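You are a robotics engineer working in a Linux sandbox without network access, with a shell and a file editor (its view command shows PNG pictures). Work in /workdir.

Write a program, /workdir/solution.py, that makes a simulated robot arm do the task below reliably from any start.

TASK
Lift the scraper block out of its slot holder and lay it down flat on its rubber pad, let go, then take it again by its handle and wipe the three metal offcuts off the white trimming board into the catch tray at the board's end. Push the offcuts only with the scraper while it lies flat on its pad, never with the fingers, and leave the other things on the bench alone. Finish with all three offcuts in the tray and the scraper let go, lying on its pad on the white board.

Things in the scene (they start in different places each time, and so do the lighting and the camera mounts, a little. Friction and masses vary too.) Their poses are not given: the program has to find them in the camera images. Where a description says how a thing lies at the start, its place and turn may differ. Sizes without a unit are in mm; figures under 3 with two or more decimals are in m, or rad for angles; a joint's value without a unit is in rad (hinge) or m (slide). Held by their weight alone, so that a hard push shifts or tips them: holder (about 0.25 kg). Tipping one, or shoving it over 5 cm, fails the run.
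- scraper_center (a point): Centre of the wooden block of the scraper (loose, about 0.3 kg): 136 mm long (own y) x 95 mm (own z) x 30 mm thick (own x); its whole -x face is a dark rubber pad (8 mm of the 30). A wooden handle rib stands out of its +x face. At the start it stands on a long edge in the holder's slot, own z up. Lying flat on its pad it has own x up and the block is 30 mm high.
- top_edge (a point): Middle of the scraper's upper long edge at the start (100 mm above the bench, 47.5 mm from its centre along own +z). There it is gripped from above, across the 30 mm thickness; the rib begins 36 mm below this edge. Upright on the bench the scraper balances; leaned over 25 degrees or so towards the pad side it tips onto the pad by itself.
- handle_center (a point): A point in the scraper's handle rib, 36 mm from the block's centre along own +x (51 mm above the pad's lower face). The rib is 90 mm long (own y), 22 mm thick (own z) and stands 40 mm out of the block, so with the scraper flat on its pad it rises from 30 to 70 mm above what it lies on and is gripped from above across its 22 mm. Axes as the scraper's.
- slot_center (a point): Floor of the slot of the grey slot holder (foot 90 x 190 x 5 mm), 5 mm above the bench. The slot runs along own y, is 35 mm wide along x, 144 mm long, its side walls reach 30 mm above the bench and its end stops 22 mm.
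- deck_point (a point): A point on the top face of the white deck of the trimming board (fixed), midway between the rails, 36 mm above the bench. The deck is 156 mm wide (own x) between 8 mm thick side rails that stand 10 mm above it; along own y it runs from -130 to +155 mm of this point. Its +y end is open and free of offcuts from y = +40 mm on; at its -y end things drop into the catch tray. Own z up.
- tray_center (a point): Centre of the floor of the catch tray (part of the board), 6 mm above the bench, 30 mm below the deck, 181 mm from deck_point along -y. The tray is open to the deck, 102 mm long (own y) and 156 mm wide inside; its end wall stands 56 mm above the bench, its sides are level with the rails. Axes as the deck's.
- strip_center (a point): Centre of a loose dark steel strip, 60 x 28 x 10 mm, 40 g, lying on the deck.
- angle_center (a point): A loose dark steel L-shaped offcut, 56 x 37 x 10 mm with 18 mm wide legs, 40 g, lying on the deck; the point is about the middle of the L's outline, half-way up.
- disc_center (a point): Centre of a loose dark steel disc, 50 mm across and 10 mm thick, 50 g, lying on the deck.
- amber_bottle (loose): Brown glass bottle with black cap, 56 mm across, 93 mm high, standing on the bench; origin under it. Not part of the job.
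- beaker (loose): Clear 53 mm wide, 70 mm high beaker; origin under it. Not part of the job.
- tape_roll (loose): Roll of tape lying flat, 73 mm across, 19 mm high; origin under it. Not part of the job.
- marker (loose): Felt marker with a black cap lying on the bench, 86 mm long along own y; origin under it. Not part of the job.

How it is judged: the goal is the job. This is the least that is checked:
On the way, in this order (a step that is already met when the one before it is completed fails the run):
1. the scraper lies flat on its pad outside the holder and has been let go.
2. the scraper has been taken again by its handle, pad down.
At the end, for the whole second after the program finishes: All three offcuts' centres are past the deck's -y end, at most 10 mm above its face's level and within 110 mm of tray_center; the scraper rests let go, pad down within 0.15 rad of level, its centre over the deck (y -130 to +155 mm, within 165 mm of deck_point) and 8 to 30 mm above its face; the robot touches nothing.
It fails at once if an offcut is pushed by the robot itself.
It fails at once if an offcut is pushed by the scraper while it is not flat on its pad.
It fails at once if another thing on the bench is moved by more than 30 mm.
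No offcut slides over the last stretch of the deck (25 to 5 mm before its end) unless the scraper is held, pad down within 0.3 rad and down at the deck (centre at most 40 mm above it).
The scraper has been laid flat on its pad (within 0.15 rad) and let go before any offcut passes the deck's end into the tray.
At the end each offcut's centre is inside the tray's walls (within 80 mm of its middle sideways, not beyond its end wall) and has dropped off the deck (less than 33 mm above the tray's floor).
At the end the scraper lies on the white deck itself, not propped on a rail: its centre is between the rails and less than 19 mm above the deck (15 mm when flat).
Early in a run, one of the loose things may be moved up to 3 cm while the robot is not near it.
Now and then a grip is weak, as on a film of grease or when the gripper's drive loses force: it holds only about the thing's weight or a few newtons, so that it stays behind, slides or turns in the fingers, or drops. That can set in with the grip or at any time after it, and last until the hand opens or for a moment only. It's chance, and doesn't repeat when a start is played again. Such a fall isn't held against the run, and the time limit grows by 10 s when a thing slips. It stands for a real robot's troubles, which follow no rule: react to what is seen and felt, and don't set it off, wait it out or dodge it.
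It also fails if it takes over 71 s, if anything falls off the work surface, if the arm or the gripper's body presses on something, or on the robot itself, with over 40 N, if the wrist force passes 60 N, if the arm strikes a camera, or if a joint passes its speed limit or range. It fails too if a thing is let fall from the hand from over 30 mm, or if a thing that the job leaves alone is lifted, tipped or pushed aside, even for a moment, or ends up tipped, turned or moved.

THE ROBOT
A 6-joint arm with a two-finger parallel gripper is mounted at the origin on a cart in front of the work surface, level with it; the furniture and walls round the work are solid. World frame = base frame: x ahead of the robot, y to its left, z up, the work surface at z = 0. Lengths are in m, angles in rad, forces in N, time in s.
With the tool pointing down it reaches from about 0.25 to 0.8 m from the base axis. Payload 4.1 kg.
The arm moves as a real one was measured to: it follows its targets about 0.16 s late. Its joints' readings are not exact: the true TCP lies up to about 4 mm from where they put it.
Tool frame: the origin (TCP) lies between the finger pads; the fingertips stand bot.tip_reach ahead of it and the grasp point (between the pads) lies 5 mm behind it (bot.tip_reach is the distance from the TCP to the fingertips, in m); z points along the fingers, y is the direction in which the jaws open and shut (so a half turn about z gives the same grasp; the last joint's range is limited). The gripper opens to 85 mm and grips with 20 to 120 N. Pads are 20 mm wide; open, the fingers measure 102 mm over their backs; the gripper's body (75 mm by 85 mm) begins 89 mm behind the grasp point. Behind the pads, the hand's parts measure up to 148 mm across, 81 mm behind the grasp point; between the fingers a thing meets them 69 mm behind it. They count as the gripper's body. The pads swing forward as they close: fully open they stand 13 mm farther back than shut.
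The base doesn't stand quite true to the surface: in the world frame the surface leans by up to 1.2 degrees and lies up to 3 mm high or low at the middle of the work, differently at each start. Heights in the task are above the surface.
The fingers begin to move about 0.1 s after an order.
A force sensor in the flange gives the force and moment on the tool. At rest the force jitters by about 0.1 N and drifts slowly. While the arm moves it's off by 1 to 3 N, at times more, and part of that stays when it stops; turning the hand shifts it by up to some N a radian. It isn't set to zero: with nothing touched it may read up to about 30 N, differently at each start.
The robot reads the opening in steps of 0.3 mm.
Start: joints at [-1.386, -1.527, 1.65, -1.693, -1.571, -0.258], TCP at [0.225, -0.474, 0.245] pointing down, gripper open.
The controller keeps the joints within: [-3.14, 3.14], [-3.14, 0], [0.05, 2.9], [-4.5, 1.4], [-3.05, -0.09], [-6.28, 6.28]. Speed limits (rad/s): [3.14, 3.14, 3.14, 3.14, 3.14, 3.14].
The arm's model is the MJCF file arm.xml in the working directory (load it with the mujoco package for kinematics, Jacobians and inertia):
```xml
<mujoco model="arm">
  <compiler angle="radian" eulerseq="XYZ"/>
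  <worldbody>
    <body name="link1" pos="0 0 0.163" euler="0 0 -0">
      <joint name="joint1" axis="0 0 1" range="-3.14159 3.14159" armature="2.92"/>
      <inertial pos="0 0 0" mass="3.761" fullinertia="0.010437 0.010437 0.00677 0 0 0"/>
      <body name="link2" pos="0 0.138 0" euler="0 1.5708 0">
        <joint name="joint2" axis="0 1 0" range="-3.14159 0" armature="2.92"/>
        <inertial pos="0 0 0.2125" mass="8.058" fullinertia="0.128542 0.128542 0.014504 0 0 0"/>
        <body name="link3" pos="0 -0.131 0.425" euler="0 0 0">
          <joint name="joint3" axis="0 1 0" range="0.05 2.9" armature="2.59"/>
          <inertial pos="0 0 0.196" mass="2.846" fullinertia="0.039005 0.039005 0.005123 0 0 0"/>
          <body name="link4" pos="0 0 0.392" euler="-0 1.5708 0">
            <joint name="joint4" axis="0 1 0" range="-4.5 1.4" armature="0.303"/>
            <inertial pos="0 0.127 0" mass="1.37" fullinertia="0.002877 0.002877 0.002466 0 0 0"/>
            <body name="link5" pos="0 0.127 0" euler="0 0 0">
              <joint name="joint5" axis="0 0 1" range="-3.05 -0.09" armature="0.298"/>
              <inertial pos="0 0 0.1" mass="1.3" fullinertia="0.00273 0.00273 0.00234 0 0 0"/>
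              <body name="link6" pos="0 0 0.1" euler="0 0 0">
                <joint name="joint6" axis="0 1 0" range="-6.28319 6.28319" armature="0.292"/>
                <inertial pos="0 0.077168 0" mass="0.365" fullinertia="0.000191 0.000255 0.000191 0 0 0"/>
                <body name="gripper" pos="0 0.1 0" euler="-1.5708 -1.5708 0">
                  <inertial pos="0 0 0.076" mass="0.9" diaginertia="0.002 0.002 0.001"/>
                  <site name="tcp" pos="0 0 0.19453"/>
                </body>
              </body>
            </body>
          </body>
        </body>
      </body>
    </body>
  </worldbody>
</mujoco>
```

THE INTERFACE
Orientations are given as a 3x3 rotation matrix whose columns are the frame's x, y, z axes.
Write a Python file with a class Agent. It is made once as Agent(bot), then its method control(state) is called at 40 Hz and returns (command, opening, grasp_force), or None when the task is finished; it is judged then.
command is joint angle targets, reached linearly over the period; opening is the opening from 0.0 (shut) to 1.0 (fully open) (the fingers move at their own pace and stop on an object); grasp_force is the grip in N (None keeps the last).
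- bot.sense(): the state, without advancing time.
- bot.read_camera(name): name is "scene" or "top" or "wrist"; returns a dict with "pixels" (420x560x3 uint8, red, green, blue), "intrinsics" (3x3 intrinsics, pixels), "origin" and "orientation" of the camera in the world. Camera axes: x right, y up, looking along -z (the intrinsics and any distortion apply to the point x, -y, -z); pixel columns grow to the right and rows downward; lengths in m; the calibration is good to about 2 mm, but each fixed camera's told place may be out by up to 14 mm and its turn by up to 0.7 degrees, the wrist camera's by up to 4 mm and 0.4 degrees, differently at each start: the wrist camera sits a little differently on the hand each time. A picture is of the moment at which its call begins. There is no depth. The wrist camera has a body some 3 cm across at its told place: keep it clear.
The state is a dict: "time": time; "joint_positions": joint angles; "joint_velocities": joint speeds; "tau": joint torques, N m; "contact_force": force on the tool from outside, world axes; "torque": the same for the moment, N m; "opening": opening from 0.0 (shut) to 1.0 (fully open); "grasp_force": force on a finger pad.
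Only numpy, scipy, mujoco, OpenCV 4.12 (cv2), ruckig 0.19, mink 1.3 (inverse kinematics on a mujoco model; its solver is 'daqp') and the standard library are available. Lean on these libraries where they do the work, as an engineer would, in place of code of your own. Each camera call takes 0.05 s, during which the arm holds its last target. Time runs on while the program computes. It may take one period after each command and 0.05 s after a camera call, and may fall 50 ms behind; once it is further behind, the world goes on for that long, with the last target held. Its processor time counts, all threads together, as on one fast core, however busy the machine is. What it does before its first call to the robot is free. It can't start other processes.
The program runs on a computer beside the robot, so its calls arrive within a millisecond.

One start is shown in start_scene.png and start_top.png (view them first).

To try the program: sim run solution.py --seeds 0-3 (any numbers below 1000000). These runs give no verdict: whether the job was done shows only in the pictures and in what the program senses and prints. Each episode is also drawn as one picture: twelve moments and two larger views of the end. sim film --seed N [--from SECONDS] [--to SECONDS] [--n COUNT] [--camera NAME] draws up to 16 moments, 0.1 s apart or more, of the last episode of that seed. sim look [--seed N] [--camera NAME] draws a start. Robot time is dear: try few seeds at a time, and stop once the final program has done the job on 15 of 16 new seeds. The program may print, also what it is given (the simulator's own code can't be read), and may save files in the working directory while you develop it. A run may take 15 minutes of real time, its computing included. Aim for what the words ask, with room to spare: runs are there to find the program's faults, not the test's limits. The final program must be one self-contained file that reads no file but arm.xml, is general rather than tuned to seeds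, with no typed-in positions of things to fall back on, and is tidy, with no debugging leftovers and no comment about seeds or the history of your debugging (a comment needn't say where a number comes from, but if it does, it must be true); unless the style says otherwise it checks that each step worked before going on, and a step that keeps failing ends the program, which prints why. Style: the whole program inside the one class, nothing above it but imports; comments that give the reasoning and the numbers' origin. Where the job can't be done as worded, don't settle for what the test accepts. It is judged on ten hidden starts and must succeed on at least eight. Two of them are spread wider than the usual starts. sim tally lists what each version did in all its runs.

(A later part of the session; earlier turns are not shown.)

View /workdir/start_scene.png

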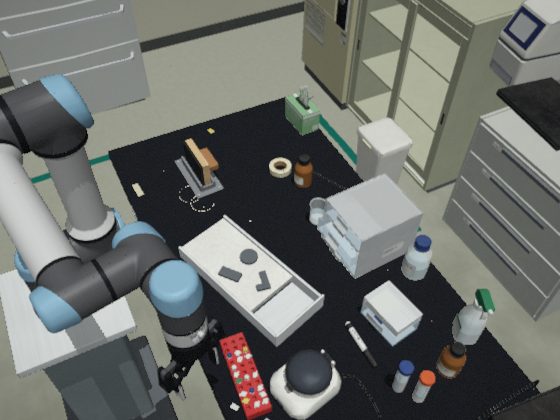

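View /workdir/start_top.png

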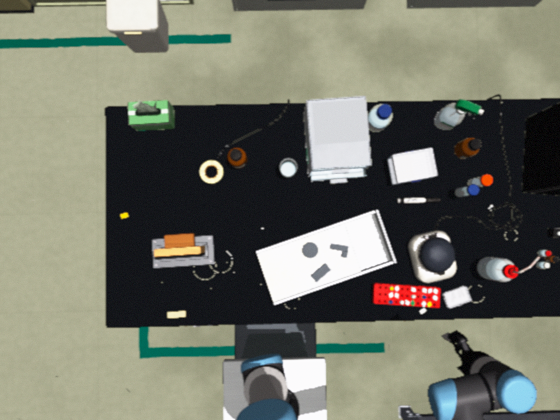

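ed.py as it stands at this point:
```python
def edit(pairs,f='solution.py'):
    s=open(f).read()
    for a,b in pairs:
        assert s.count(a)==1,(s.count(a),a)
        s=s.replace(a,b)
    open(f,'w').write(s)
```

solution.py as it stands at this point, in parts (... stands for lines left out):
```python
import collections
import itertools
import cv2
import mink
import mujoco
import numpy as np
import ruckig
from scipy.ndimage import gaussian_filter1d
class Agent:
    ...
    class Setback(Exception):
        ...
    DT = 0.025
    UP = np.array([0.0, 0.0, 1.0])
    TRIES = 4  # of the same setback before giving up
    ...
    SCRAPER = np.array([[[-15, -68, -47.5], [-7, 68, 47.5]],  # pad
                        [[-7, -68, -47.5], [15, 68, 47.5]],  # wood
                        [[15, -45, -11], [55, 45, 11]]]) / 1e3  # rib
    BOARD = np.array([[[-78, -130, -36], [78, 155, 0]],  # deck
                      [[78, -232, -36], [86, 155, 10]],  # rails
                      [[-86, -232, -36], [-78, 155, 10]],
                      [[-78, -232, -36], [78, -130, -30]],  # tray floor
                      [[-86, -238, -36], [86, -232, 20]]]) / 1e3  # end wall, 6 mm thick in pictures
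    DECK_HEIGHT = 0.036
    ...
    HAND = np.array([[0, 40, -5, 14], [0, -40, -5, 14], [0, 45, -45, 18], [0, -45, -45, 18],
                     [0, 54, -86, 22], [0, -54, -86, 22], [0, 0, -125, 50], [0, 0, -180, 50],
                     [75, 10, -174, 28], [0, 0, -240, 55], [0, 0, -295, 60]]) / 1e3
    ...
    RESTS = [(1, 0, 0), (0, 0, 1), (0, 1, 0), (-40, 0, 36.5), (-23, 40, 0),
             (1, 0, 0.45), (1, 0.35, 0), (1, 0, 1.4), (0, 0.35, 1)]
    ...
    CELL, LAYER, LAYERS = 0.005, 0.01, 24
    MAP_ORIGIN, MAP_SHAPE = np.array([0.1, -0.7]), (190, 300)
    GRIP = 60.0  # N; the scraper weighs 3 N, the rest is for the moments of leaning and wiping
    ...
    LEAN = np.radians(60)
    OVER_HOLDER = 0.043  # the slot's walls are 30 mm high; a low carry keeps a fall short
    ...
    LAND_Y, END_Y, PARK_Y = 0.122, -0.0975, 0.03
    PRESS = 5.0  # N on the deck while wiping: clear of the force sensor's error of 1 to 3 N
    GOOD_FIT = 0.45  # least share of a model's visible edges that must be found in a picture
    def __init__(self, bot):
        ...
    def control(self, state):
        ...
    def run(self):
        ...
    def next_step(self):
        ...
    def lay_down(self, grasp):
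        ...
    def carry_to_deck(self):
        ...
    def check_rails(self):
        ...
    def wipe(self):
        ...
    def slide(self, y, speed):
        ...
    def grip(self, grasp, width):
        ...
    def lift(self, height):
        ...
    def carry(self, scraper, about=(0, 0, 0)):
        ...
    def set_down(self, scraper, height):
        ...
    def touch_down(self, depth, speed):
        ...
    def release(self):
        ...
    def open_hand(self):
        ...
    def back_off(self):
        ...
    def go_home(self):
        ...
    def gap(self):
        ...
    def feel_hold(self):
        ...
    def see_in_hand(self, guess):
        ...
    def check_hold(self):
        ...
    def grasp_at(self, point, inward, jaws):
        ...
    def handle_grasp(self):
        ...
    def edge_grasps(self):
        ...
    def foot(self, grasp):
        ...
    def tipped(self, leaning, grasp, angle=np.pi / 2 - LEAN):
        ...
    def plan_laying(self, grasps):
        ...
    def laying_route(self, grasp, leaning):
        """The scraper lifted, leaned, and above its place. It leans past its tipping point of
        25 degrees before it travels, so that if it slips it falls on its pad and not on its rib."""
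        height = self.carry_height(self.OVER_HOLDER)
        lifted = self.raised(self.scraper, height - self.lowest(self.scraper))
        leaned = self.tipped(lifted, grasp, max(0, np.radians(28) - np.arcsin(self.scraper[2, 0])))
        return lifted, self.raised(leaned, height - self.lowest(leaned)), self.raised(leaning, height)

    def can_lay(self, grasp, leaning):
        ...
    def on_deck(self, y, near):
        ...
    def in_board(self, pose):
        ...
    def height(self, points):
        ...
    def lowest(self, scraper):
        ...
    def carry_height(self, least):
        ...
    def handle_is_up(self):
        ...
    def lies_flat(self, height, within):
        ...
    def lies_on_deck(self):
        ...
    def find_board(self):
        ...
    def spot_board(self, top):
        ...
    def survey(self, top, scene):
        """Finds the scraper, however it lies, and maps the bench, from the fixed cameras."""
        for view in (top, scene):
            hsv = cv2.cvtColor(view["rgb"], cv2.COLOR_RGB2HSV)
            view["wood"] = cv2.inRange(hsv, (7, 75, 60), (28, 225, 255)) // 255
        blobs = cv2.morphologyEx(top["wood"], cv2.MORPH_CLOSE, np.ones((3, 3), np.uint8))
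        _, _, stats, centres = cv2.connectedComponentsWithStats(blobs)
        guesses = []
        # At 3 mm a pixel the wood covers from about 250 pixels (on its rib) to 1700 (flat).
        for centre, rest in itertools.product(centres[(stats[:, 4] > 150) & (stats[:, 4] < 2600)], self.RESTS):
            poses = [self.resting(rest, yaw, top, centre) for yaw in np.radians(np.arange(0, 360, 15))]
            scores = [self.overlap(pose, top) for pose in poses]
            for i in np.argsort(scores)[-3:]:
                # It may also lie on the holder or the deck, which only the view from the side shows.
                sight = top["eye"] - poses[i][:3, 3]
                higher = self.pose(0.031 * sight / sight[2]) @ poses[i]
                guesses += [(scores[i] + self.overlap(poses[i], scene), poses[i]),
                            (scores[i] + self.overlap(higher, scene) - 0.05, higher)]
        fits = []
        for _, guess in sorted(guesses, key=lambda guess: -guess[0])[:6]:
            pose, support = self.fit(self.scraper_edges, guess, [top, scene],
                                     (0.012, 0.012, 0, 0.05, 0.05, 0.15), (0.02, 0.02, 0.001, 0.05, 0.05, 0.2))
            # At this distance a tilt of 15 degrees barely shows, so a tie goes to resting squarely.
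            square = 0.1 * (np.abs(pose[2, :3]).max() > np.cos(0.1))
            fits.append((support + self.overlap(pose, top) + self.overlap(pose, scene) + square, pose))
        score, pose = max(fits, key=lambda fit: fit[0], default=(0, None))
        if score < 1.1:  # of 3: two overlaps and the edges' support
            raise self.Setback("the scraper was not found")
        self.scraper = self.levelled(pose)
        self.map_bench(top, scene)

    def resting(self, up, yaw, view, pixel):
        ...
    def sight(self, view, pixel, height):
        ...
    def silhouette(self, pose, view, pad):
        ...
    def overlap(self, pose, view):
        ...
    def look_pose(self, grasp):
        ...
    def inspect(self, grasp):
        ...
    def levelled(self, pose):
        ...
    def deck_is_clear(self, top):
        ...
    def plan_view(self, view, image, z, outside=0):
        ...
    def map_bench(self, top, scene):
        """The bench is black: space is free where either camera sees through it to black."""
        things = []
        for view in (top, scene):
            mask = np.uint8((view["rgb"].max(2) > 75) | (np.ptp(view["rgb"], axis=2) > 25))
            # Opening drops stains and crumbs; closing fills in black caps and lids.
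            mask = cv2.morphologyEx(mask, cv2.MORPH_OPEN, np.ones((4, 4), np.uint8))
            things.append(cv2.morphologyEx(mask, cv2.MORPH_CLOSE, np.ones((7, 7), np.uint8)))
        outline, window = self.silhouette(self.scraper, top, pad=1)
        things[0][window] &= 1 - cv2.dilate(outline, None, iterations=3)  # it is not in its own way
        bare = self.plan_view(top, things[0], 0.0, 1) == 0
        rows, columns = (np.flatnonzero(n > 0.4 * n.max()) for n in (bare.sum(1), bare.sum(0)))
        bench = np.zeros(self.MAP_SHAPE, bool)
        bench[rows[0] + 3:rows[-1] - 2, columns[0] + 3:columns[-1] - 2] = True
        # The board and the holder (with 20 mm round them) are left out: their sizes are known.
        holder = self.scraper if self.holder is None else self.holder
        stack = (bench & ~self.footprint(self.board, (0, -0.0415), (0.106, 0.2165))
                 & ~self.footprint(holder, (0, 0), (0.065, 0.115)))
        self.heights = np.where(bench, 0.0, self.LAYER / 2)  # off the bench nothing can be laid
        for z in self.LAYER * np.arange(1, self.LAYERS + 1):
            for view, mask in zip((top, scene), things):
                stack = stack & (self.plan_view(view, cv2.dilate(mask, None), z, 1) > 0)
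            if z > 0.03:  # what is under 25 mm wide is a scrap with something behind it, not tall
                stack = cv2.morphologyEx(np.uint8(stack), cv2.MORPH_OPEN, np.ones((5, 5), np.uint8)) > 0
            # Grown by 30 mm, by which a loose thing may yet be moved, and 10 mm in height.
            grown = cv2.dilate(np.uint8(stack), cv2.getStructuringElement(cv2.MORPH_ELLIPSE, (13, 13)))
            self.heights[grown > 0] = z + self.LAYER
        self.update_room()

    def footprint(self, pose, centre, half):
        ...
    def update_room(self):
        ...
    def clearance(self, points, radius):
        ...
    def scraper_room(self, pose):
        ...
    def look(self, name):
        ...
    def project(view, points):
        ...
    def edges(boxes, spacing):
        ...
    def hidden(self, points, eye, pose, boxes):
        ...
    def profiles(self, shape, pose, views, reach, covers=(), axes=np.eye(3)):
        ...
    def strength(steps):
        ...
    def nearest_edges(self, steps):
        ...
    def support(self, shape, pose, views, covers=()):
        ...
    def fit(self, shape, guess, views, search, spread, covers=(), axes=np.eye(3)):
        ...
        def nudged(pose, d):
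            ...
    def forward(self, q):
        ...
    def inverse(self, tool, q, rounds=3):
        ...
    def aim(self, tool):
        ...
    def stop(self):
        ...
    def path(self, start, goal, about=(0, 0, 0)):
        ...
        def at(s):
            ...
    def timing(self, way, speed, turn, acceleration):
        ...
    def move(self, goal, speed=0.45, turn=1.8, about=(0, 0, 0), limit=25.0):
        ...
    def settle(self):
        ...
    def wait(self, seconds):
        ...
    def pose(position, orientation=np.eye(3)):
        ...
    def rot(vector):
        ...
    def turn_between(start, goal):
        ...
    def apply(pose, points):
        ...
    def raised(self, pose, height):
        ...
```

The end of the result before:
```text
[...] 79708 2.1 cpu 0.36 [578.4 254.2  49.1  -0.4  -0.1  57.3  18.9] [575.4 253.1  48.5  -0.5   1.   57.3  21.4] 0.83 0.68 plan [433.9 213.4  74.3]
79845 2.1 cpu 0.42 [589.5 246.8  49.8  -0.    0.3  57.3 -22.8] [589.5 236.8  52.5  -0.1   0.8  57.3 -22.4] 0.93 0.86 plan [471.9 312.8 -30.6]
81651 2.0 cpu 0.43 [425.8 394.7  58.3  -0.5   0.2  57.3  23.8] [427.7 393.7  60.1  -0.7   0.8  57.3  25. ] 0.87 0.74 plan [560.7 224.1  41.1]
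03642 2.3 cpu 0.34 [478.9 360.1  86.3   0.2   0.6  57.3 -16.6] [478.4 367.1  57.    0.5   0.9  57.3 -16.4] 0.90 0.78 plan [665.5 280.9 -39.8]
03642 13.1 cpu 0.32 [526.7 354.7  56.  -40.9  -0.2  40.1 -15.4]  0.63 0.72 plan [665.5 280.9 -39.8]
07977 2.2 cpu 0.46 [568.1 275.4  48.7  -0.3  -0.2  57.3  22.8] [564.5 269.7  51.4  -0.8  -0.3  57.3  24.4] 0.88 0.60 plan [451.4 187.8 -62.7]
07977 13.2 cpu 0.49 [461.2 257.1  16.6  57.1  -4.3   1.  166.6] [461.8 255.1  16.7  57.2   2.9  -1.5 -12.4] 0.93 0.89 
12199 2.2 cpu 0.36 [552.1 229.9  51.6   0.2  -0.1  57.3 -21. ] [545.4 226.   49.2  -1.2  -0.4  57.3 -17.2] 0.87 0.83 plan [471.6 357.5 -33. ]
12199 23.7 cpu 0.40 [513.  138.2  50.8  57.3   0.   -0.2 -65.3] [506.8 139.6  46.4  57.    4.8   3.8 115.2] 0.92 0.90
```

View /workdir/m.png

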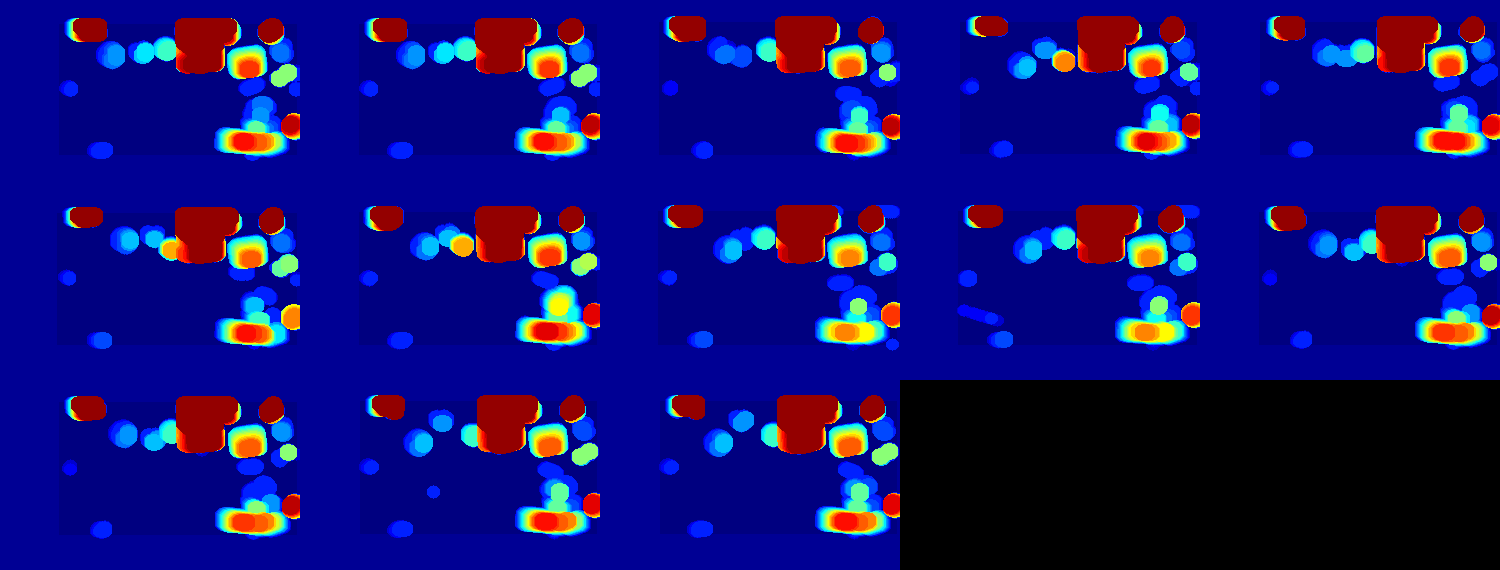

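```bash
cd /workdir; python - <<'E'
from ed import edit
edit([
('''                # It may also lie on the holder or the deck, which only the view from the side shows.
                sight = top["eye"] - poses[i][:3, 3]
                higher = self.pose(0.031 * sight / sight[2]) @ poses[i]
                guesses += [(scores[i] + self.overlap(poses[i], scene), poses[i]),
                            (scores[i] + self.overlap(higher, scene) - 0.05, higher)]
''','''                guesses.append((scores[i] + self.overlap(poses[i], scene), poses[i]))
                if self.holder is not None:
                    # Once handled it may lie on the holder or the deck, as only the side view shows.
                    sight = top["eye"] - poses[i][:3, 3]
                    higher = self.pose(0.031 * sight / sight[2]) @ poses[i]
                    guesses.append((scores[i] + self.overlap(higher, scene) - 0.05, higher))
'''),
('and 10 mm in height.','and in height for black caps.'),
('= z + self.LAYER','= 1.3 * z + self.LAYER'),
])
E
mk(){ cat solution.py devtail.py > $1; cat >> $1 <<E
def inject(s,st,r):
    ts=[t for t,n in s.ev if n=='$2']
    if r is not None and len(ts)>$3 and $4<st['time']-ts[$3]<$4+.2: return r[0],(s.width+.010)/.085,r[2]
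    return r
E
}
mk drop1.py carry 0 0.3; mk drop2.py carry 1 0.35; sed -i 's/max(0, np.radians(28) - np.arcsin/max(0, np.radians(28 * (self.scraper[2,0]<-.3)) - np.arcsin/' drop2.py; mk drop3.py carry 1 0.3
sim run drop1.py --seeds 10; sim run drop2.py --seeds 7;  sim run drop3.py --seeds 11
```

```text
seed 10: ran (50.66 s, 1.31 s of it while the program computed)
  peaks (forces smoothed over 0.04 s; joint_speed as a share of its limit): {'wrist_N': 18.96, 'joint_speed': 0.58}
  printed:
      2.1 fit B ['wrist'] [492.2 -20.   37.2  -0.1   0.2  57.3 -13. ] d [ 2.2 -0.3  1.2] q 0.79
      2.1 fit B ['wrist'] [ 472.6 -104.1   36.9   -0.3   -0.3   57.3  166.9] d [ 2.7 -3.8  0.9] q 0.60
      plan [608.3 219.   38.9  49.6   0.3  28.7  17. ] 0.02
      4.7 fit S ['wrist'] [508.8 399.7  67.7   0.2  14.1  55.5  22.8] d [ 0.6 13.3 -5.2] q 0.56
      4.7 fit S ['wrist'] [512.7 390.9  53.2  -0.1   4.9  57.1  22.7] d [  3.9  -8.8 -14.5] q 0.82
      5.4 fit S ['wrist'] [512.7 391.1  52.7   0.    4.7  57.1  22.6] d [ 0.   0.2 -0.5] q 0.80
      5.4 fit S ['wrist'] [512.6 391.   53.7  -0.1   2.8  57.2  22.6] d [-0.1 -0.1  1. ] q 0.83
      plan [466.5 257.1  39.3  49.7   0.2  28.5  62. ] 0.02
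      7.3 fit S ['wrist'] [515.2 394.   50.2  -0.    1.7  57.3  22.6] d [ 2.3  2.8 -2.8] q 0.65
      grip 7.3 w 27.1 F 61
      8.4 fit S ['wrist'] [514.9 393.5  95.5  -0.2   1.5  57.3  22.6] d [ 0.  -0.3  0.1] q 0.64
    9.1 s: the scraper slipped out of the hand
      plan [466.5 257.1  39.3  49.7   0.2  28.5  62. ] 0.02
      16.8 fit S ['wrist'] [514.  391.3  81.9   0.3   0.5  57.3  22.8] d [ 4.4  4.8 -1.8] q 0.57
      16.8 fit S ['wrist'] [513.9 391.7  78.3   0.3   1.9  57.3  22.8] d [-0.1  0.5 -3.7] q 0.59
      plan [466.5 257.1  39.3  49.7   0.2  28.5  62. ] 0.01
      18.7 fit S ['wrist'] [516.3 394.6  56.6   0.1   1.1  57.3  22.9] d [  2.    3.2 -25.9] q 0.66
      grip 18.7 w 24.2 F 60
      19.5 fit S ['wrist'] [515.7 395.5  61.7  -0.1   1.6  57.3  22.9] d [-0.1  1.1 -8.8] q 0.69
    19.7 s: the scraper slid in the fingers
      touch at 20.7 lowest 22.7
      plan [466.5 257.1  39.3  49.7   0.2  28.5  62. ] 0.02
      23.0 fit S ['wrist'] [513.3 392.   72.3  -0.1   1.   57.3  23. ] d [-0.7 -0.1 -1.6] q 0.56
      23.0 fit S ['wrist'] [512.2 392.3  57.2  -1.1   1.5  57.3  22.9] d [ -1.1   0.3 -15.1] q 0.84
      23.7 fit S ['wrist'] [512.6 393.3  54.7  -0.2   0.4  57.3  22.8] d [ 0.4  1.  -2.5] q 0.83
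      23.7 fit S ['wrist'] [512.6 393.1  54.8  -0.3   1.8  57.3  22.8] d [-0.  -0.3  0.1] q 0.83
      plan [466.5 257.1  39.3  49.7   0.2  28.5  62. ] 0.02
      25.6 fit S ['wrist'] [515.5 395.1  50.6  -0.    3.7  57.2  22.9] d [ 2.8  1.7 -4.4] q 0.65
      grip 25.6 w 27.1 F 62
      26.6 fit S ['wrist'] [515.  395.5  87.9  -0.2   2.6  57.2  23. ] d [-0.2  0.6 -0.7] q 0.64
      29.0 fit S ['wrist'] [467.3 262.4  83.7  49.    0.7  29.7  61.7] d [-1.2 -3.5  2.1] q 0.63
      touch at 30.3 lowest 7.3
      33.2 fit S ['wrist'] [461.2 245.9  17.9  57.3   0.5  -0.5  65.7] d [1.2 0.9 0.4] q 0.85
      33.2 fit S ['wrist'] [461.2 246.   17.8  57.3   0.9  -0.7  65.7] d [ 0.   0.1 -0.1] q 0.86
      35.1 fit S ['wrist'] [462.3 248.9  18.5  57.3   2.1  -0.4  65.7] d [0.9 3.1 0.2] q 0.82
      grip 35.1 w 19.7 F 60
      36.3 fit S ['wrist'] [462.  249.   74.8  57.3   2.3  -0.5  65.7] d [ 0.1  0.1 -0.3] q 0.81
      37.7 fit S ['wrist'] [519.3 102.3  75.   57.3   2.1  -0.5  76.9] d [-0.4  0.2  0.3] q 0.76
      37.7 fit B ['wrist'] [494.  -21.9  37.3  -0.1   0.2  57.3 -13. ] d [ 1.8 -1.8  0.1] q 0.89
      touch at 39.6 lowest 35.4
      39.6 fit S ['wrist'] [521.2 100.3  53.   57.3   2.1  -0.5  76.9] d [-0.4  0.2  0.5] q 0.77
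      39.6 fit B ['wrist'] [493.9 -22.2  37.4  -0.1   0.2  57.3 -13. ] d [-0.1 -0.3  0.2] q 0.91
      39.8 fit S ['wrist'] [522.2 100.   51.5  57.3  -0.4  -0.5  77. ] d [ 0.6 -0.1 -1.1] q 0.71
      39.8 fit B ['wrist'] [493.9 -22.2  37.6  -0.1   0.2  57.3 -13.1] d [ 0.  -0.   0.1] q 0.91
      42.0 fit S ['wrist'] [498.4  -4.8  50.4  57.3  -0.8  -0.5  77. ] d [ 0.6 -0.1 -1.6] q 0.69
      42.0 fit B ['wrist'] [492.5 -21.2  37.3  -0.1   0.2  57.3 -13.1] d [-1.4  1.  -0.3] q 0.85
      47.5 fit S ['wrist'] [499.1  11.4  50.6  57.3   0.5  -0.3  76.9] d [-0.2  3.4 -1.1] q 0.70
      47.5 fit S ['wrist'] [501.1  10.9  53.6  57.3   0.4  -0.4  76.8] d [ 2.  -0.5  3. ] q 0.67
    Done: the deck is clear and the scraper lies on it.
    d/r_21431654.pkl final [-0.9 33.3 13.1 57.3  0.  -0.  90. ]
seed 10 drawn, picture: /workdir/pics/film_12_10.png
1 run
seed 7: ran (45.13 s, 0.92 s of it while the program computed)
  peaks (forces smoothed over 0.04 s; joint_speed as a share of its limit): {'wrist_N': 9.21, 'joint_speed': 0.58}
  printed:
      2.3 fit B ['wrist'] [565.2  20.9  38.3   0.2   0.6  57.3  -9.8] d [-7.   5.   2.3] q 0.78
      2.3 fit B ['wrist'] [550.7 -63.8  37.6  -0.2  -0.3  57.3 170.2] d [-7.1  2.1  1.6] q 0.63
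      plan [665.5 280.9  42.1  49.6   0.6  28.8 -39.8] 0.02
      4.5 fit S ['wrist'] [478.2 367.1  57.3   0.2   0.8  57.3 -16.4] d [-2.9 -2.7  1.3] q 0.84
      4.5 fit S ['wrist'] [478.3 367.1  57.2   0.3   0.9  57.3 -16.4] d [ 0.1 -0.  -0.1] q 0.83
      plan [665.5 280.9  42.1  49.6   0.6  28.8 -39.8] 0.02
      6.4 fit S ['wrist'] [477.2 367.8  59.6   0.2   0.7  57.3 -16.4] d [-1.4  0.7  1.8] q 0.79
      grip 6.4 w 26.8 F 60
      7.4 fit S ['wrist'] [476.7 367.8  96.7   0.2   0.7  57.3 -16.3] d [ 0.  0. -0.] q 0.78
    8.4 s: the scraper slipped out of the hand
      plan [665.5 280.9  42.1  49.6   0.6  28.8 -39.8] 0.02
      15.8 fit S ['wrist'] [599.2 319.1  56.1 -40.1   1.2  40.9 -28.4] d [-2.3  0.3  0.4] q 0.55
      15.8 fit S ['wrist'] [600.  318.7  54.  -39.    1.4  42.  -28.4] d [ 0.8 -0.5 -2.1] q 0.61
      plan [665.5 280.9  42.1  49.6   0.6  28.8 -39.8] 0.01
      18.4 fit S ['wrist'] [600.8 318.9  58.9 -40.1   1.6  40.9 -28.6] d [ 1.6 -0.3  2.8] q 0.72
      grip 18.4 w 26.4 F 61
      19.4 fit S ['wrist'] [601.  318.6  97.5 -40.1   1.6  40.9 -28.4] d [ 0.2 -0.2  0.2] q 0.73
      21.8 fit S ['wrist'] [659.1 285.7  85.1  48.9   0.4  29.9 -38.9] d [ 0.3 -0.3 -0.2] q 0.72
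      touch at 24.0 lowest 0.7
      26.9 fit S ['wrist'] [656.7 289.4  22.3  57.3   0.4   0.1 -38.6] d [ 1.7 -0.6  1.9] q 0.88
      26.9 fit S ['wrist'] [656.8 289.4  22.2  57.3  -0.5   0.1 -38.6] d [ 0.1  0.1 -0.2] q 0.89
      28.8 fit S ['wrist'] [655.9 290.2  23.7  57.3  -1.1   0.1 -38.5] d [-1.1  1.   0.9] q 0.80
      grip 28.8 w 19.3 F 62
      30.3 fit S ['wrist'] [655.5 290.4 118.6  57.3  -1.    0.2 -38.4] d [ 0.1  0.1 -0. ] q 0.81
      31.9 fit S ['wrist'] [585.6 142.4 117.4  57.3  -1.7   0.7 -99.7] d [-0.4  0.   0.2] q 0.79
      31.9 fit B ['wrist'] [568.3  19.9  38.3   0.2   0.6  57.3  -9.8] d [ 3.1 -1.   0. ] q 0.88
      touch at 33.9 lowest 36.8
      33.9 fit S ['wrist'] [589.8 141.1  54.6  57.3   1.5   0.7 -99.7] d [ 0.5 -0.1 -1.7] q 0.75
      33.9 fit B ['wrist'] [568.5  19.8  38.4   0.2   0.6  57.3  -9.8] d [ 0.2 -0.1  0.1] q 0.91
      34.2 fit S ['wrist'] [589.8 141.1  54.7  57.3   1.4   0.7 -99.7] d [ 0.5 -0.1 -1.7] q 0.75
      34.2 fit B ['wrist'] [568.5  19.8  38.5   0.2   0.6  57.3  -9.8] d [ 0.  -0.   0.1] q 0.91
      36.4 fit S ['wrist'] [571.9  35.7  52.4  57.3   1.7   0.8 -99.8] d [ 0.6  0.1 -1.8] q 0.72
      36.4 fit B ['wrist'] [566.9  21.1  38.5   0.2   0.6  57.3  -9.9] d [-1.7  1.3 -0. ] q 0.83
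      41.9 fit S ['wrist'] [573.1  51.3  54.9  57.3  -0.1   0.8 -99.7] d [1.1 0.8 1.6] q 0.76
      41.9 fit S ['wrist'] [573.2  51.4  55.   57.3  -1.1   1.  -99.6] d [0.1 0.1 0.1] q 0.77
    Done: the deck is clear and the scraper lies on it.
    d/r_21435625.pkl final [  1.   31.   16.1  57.3  -0.    0.  -89.8]
seed 7 drawn, picture: /workdir/pics/film_13_7.png
1 run
seed 11: ran (43.63 s, 1.23 s of it while the program computed)
  peaks (forces smoothed over 0.04 s; joint_speed as a share of its limit): {'wrist_N': 13.09, 'joint_speed': 0.69}
  printed:
      2.1 fit B ['wrist'] [550.3 -63.1  31.9  -0.   -0.4  57.3 -18.1] d [17.5  2.4 -4.1] q 0.83
      2.1 fit B ['wrist'] [ 523.  -148.2   35.5   -0.4    0.2   57.3  161.9] d [15.8 -3.7 -0.5] q 0.59
      plan [501.7 252.5  30.8  49.7  -0.3  28.6 -33.1] 0.03
      4.4 fit S ['wrist'] [639.3 211.4  45.6   0.3  -0.2  57.3 -37.3] d [-0.8 -3.7  1.2] q 0.79
      4.4 fit S ['wrist'] [639.3 211.4  45.4   0.4  -0.1  57.3 -37.3] d [ 0.   0.  -0.2] q 0.80
      plan [501.7 237.5  30.9  49.7  -0.3  28.6 -33.1] 0.02
      6.2 fit S ['wrist'] [639.9 210.8  45.1   0.1  -0.1  57.3 -37.3] d [ 0.4 -0.6 -0.9] q 0.80
      grip 6.2 w 26.8 F 61
      7.2 fit S ['wrist'] [639.6 210.8  82.8   0.1  -0.1  57.3 -37.3] d [ 0.   0.  -0.1] q 0.81
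    8.9 s: the scraper slipped out of the hand
      16.7 fit S ['wrist'] [531.  260.7   5.4  57.1   4.6  -1.2 -31.4] d [ 1.3  5.7 -6.1] q 0.73
      16.7 fit S ['wrist'] [530.7 261.    5.8  57.3   1.9  -0.7 -31.8] d [-0.3  0.3  0.3] q 0.83
      18.6 fit S ['wrist'] [529.8 260.2   7.3  57.3   1.2  -0.3 -31.7] d [-1.2 -0.8  1.1] q 0.84
      grip 18.6 w 19.3 F 62
      19.8 fit S ['wrist'] [529.4 260.2  67.3  57.3   1.2  -0.3 -31.6] d [-0.   0.1 -0.2] q 0.86
      21.7 fit S ['wrist'] [ 587.9   53.8   69.5   57.3    1.3   -0.6 -108. ] d [ 0.8 -0.2  0.5] q 0.79
      21.7 fit B ['wrist'] [551.4 -59.6  31.9  -0.   -0.4  57.3 -18.1] d [1.  3.5 0. ] q 0.60
      touch at 23.6 lowest 34.2
      25.3 fit S ['wrist'] [ 589.3   58.4   43.7   57.3    0.5    0.3 -108.2] d [ 0.2  2.  -0.7] q 0.84
      25.3 fit S ['wrist'] [ 589.3   58.6   43.3   57.3    1.4    0.7 -108.2] d [ 0.   0.2 -0.3] q 0.87
      27.3 fit S ['wrist'] [ 589.5   59.4   45.4   57.3    1.4   -0.3 -108. ] d [0.  1.1 1.4] q 0.79
      grip 27.3 w 19.7 F 61
      27.3 fit S ['wrist'] [ 589.5   59.4   45.4   57.3    1.4   -0.2 -108. ] d [0.  0.1 0. ] q 0.79
      27.3 fit B ['wrist'] [551.2 -59.8  31.9  -0.   -0.4  57.3 -18.1] d [-0.2 -0.2  0.1] q 0.60
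    27.4 s: the grip weakened during the wipe
      29.7 fit S ['wrist'] [ 590.1   60.1   43.4   57.3    0.5    0.3 -108.1] d [ 0.6  1.8 -0.6] q 0.84
      29.7 fit S ['wrist'] [ 590.1   60.3   43.1   57.3    1.5    0.7 -108.2] d [ 0.   0.2 -0.3] q 0.87
      31.7 fit S ['wrist'] [ 590.2   61.1   45.3   57.3    1.4   -0.3 -108. ] d [-0.1  1.1  1.6] q 0.78
      grip 31.7 w 19.7 F 61
      31.7 fit S ['wrist'] [ 590.2   61.2   45.3   57.3    1.4   -0.2 -107.9] d [ 0.   0.1 -0. ] q 0.78
      31.7 fit B ['wrist'] [551.3 -59.8  31.9  -0.   -0.4  57.3 -18.1] d [ 0. -0. -0.] q 0.60
      32.0 fit S ['wrist'] [ 590.2   61.1   45.4   57.3    1.4   -0.2 -107.9] d [0.  0.1 0. ] q 0.79
      32.0 fit B ['wrist'] [551.3 -59.9  31.9  -0.   -0.4  57.3 -18.1] d [ 0.  -0.1 -0. ] q 0.61
      34.2 fit S ['wrist'] [ 556.9  -42.5   45.6   57.3    1.7   -0.2 -108.1] d [0.2 0.  0. ] q 0.78
      34.2 fit B ['wrist'] [550.  -59.5  31.4  -0.   -0.4  57.3 -18.1] d [-1.3  0.4 -0.6] q 0.64
      39.8 fit S ['wrist'] [ 560.2  -29.5   42.9   57.3    0.6    0.2 -108.2] d [ 0.8  1.4 -0.9] q 0.83
      39.8 fit S ['wrist'] [ 560.2  -29.2   42.6   57.3    1.4    0.6 -108.2] d [ 0.   0.2 -0.2] q 0.86
    Done: the deck is clear and the scraper lies on it.
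    d/r_21439696.pkl final [  0.3  31.6  11.7  57.3   0.    0.  -90.1]
seed 11 drawn, picture: /workdir/pics/film_14_11.png
1 run
```

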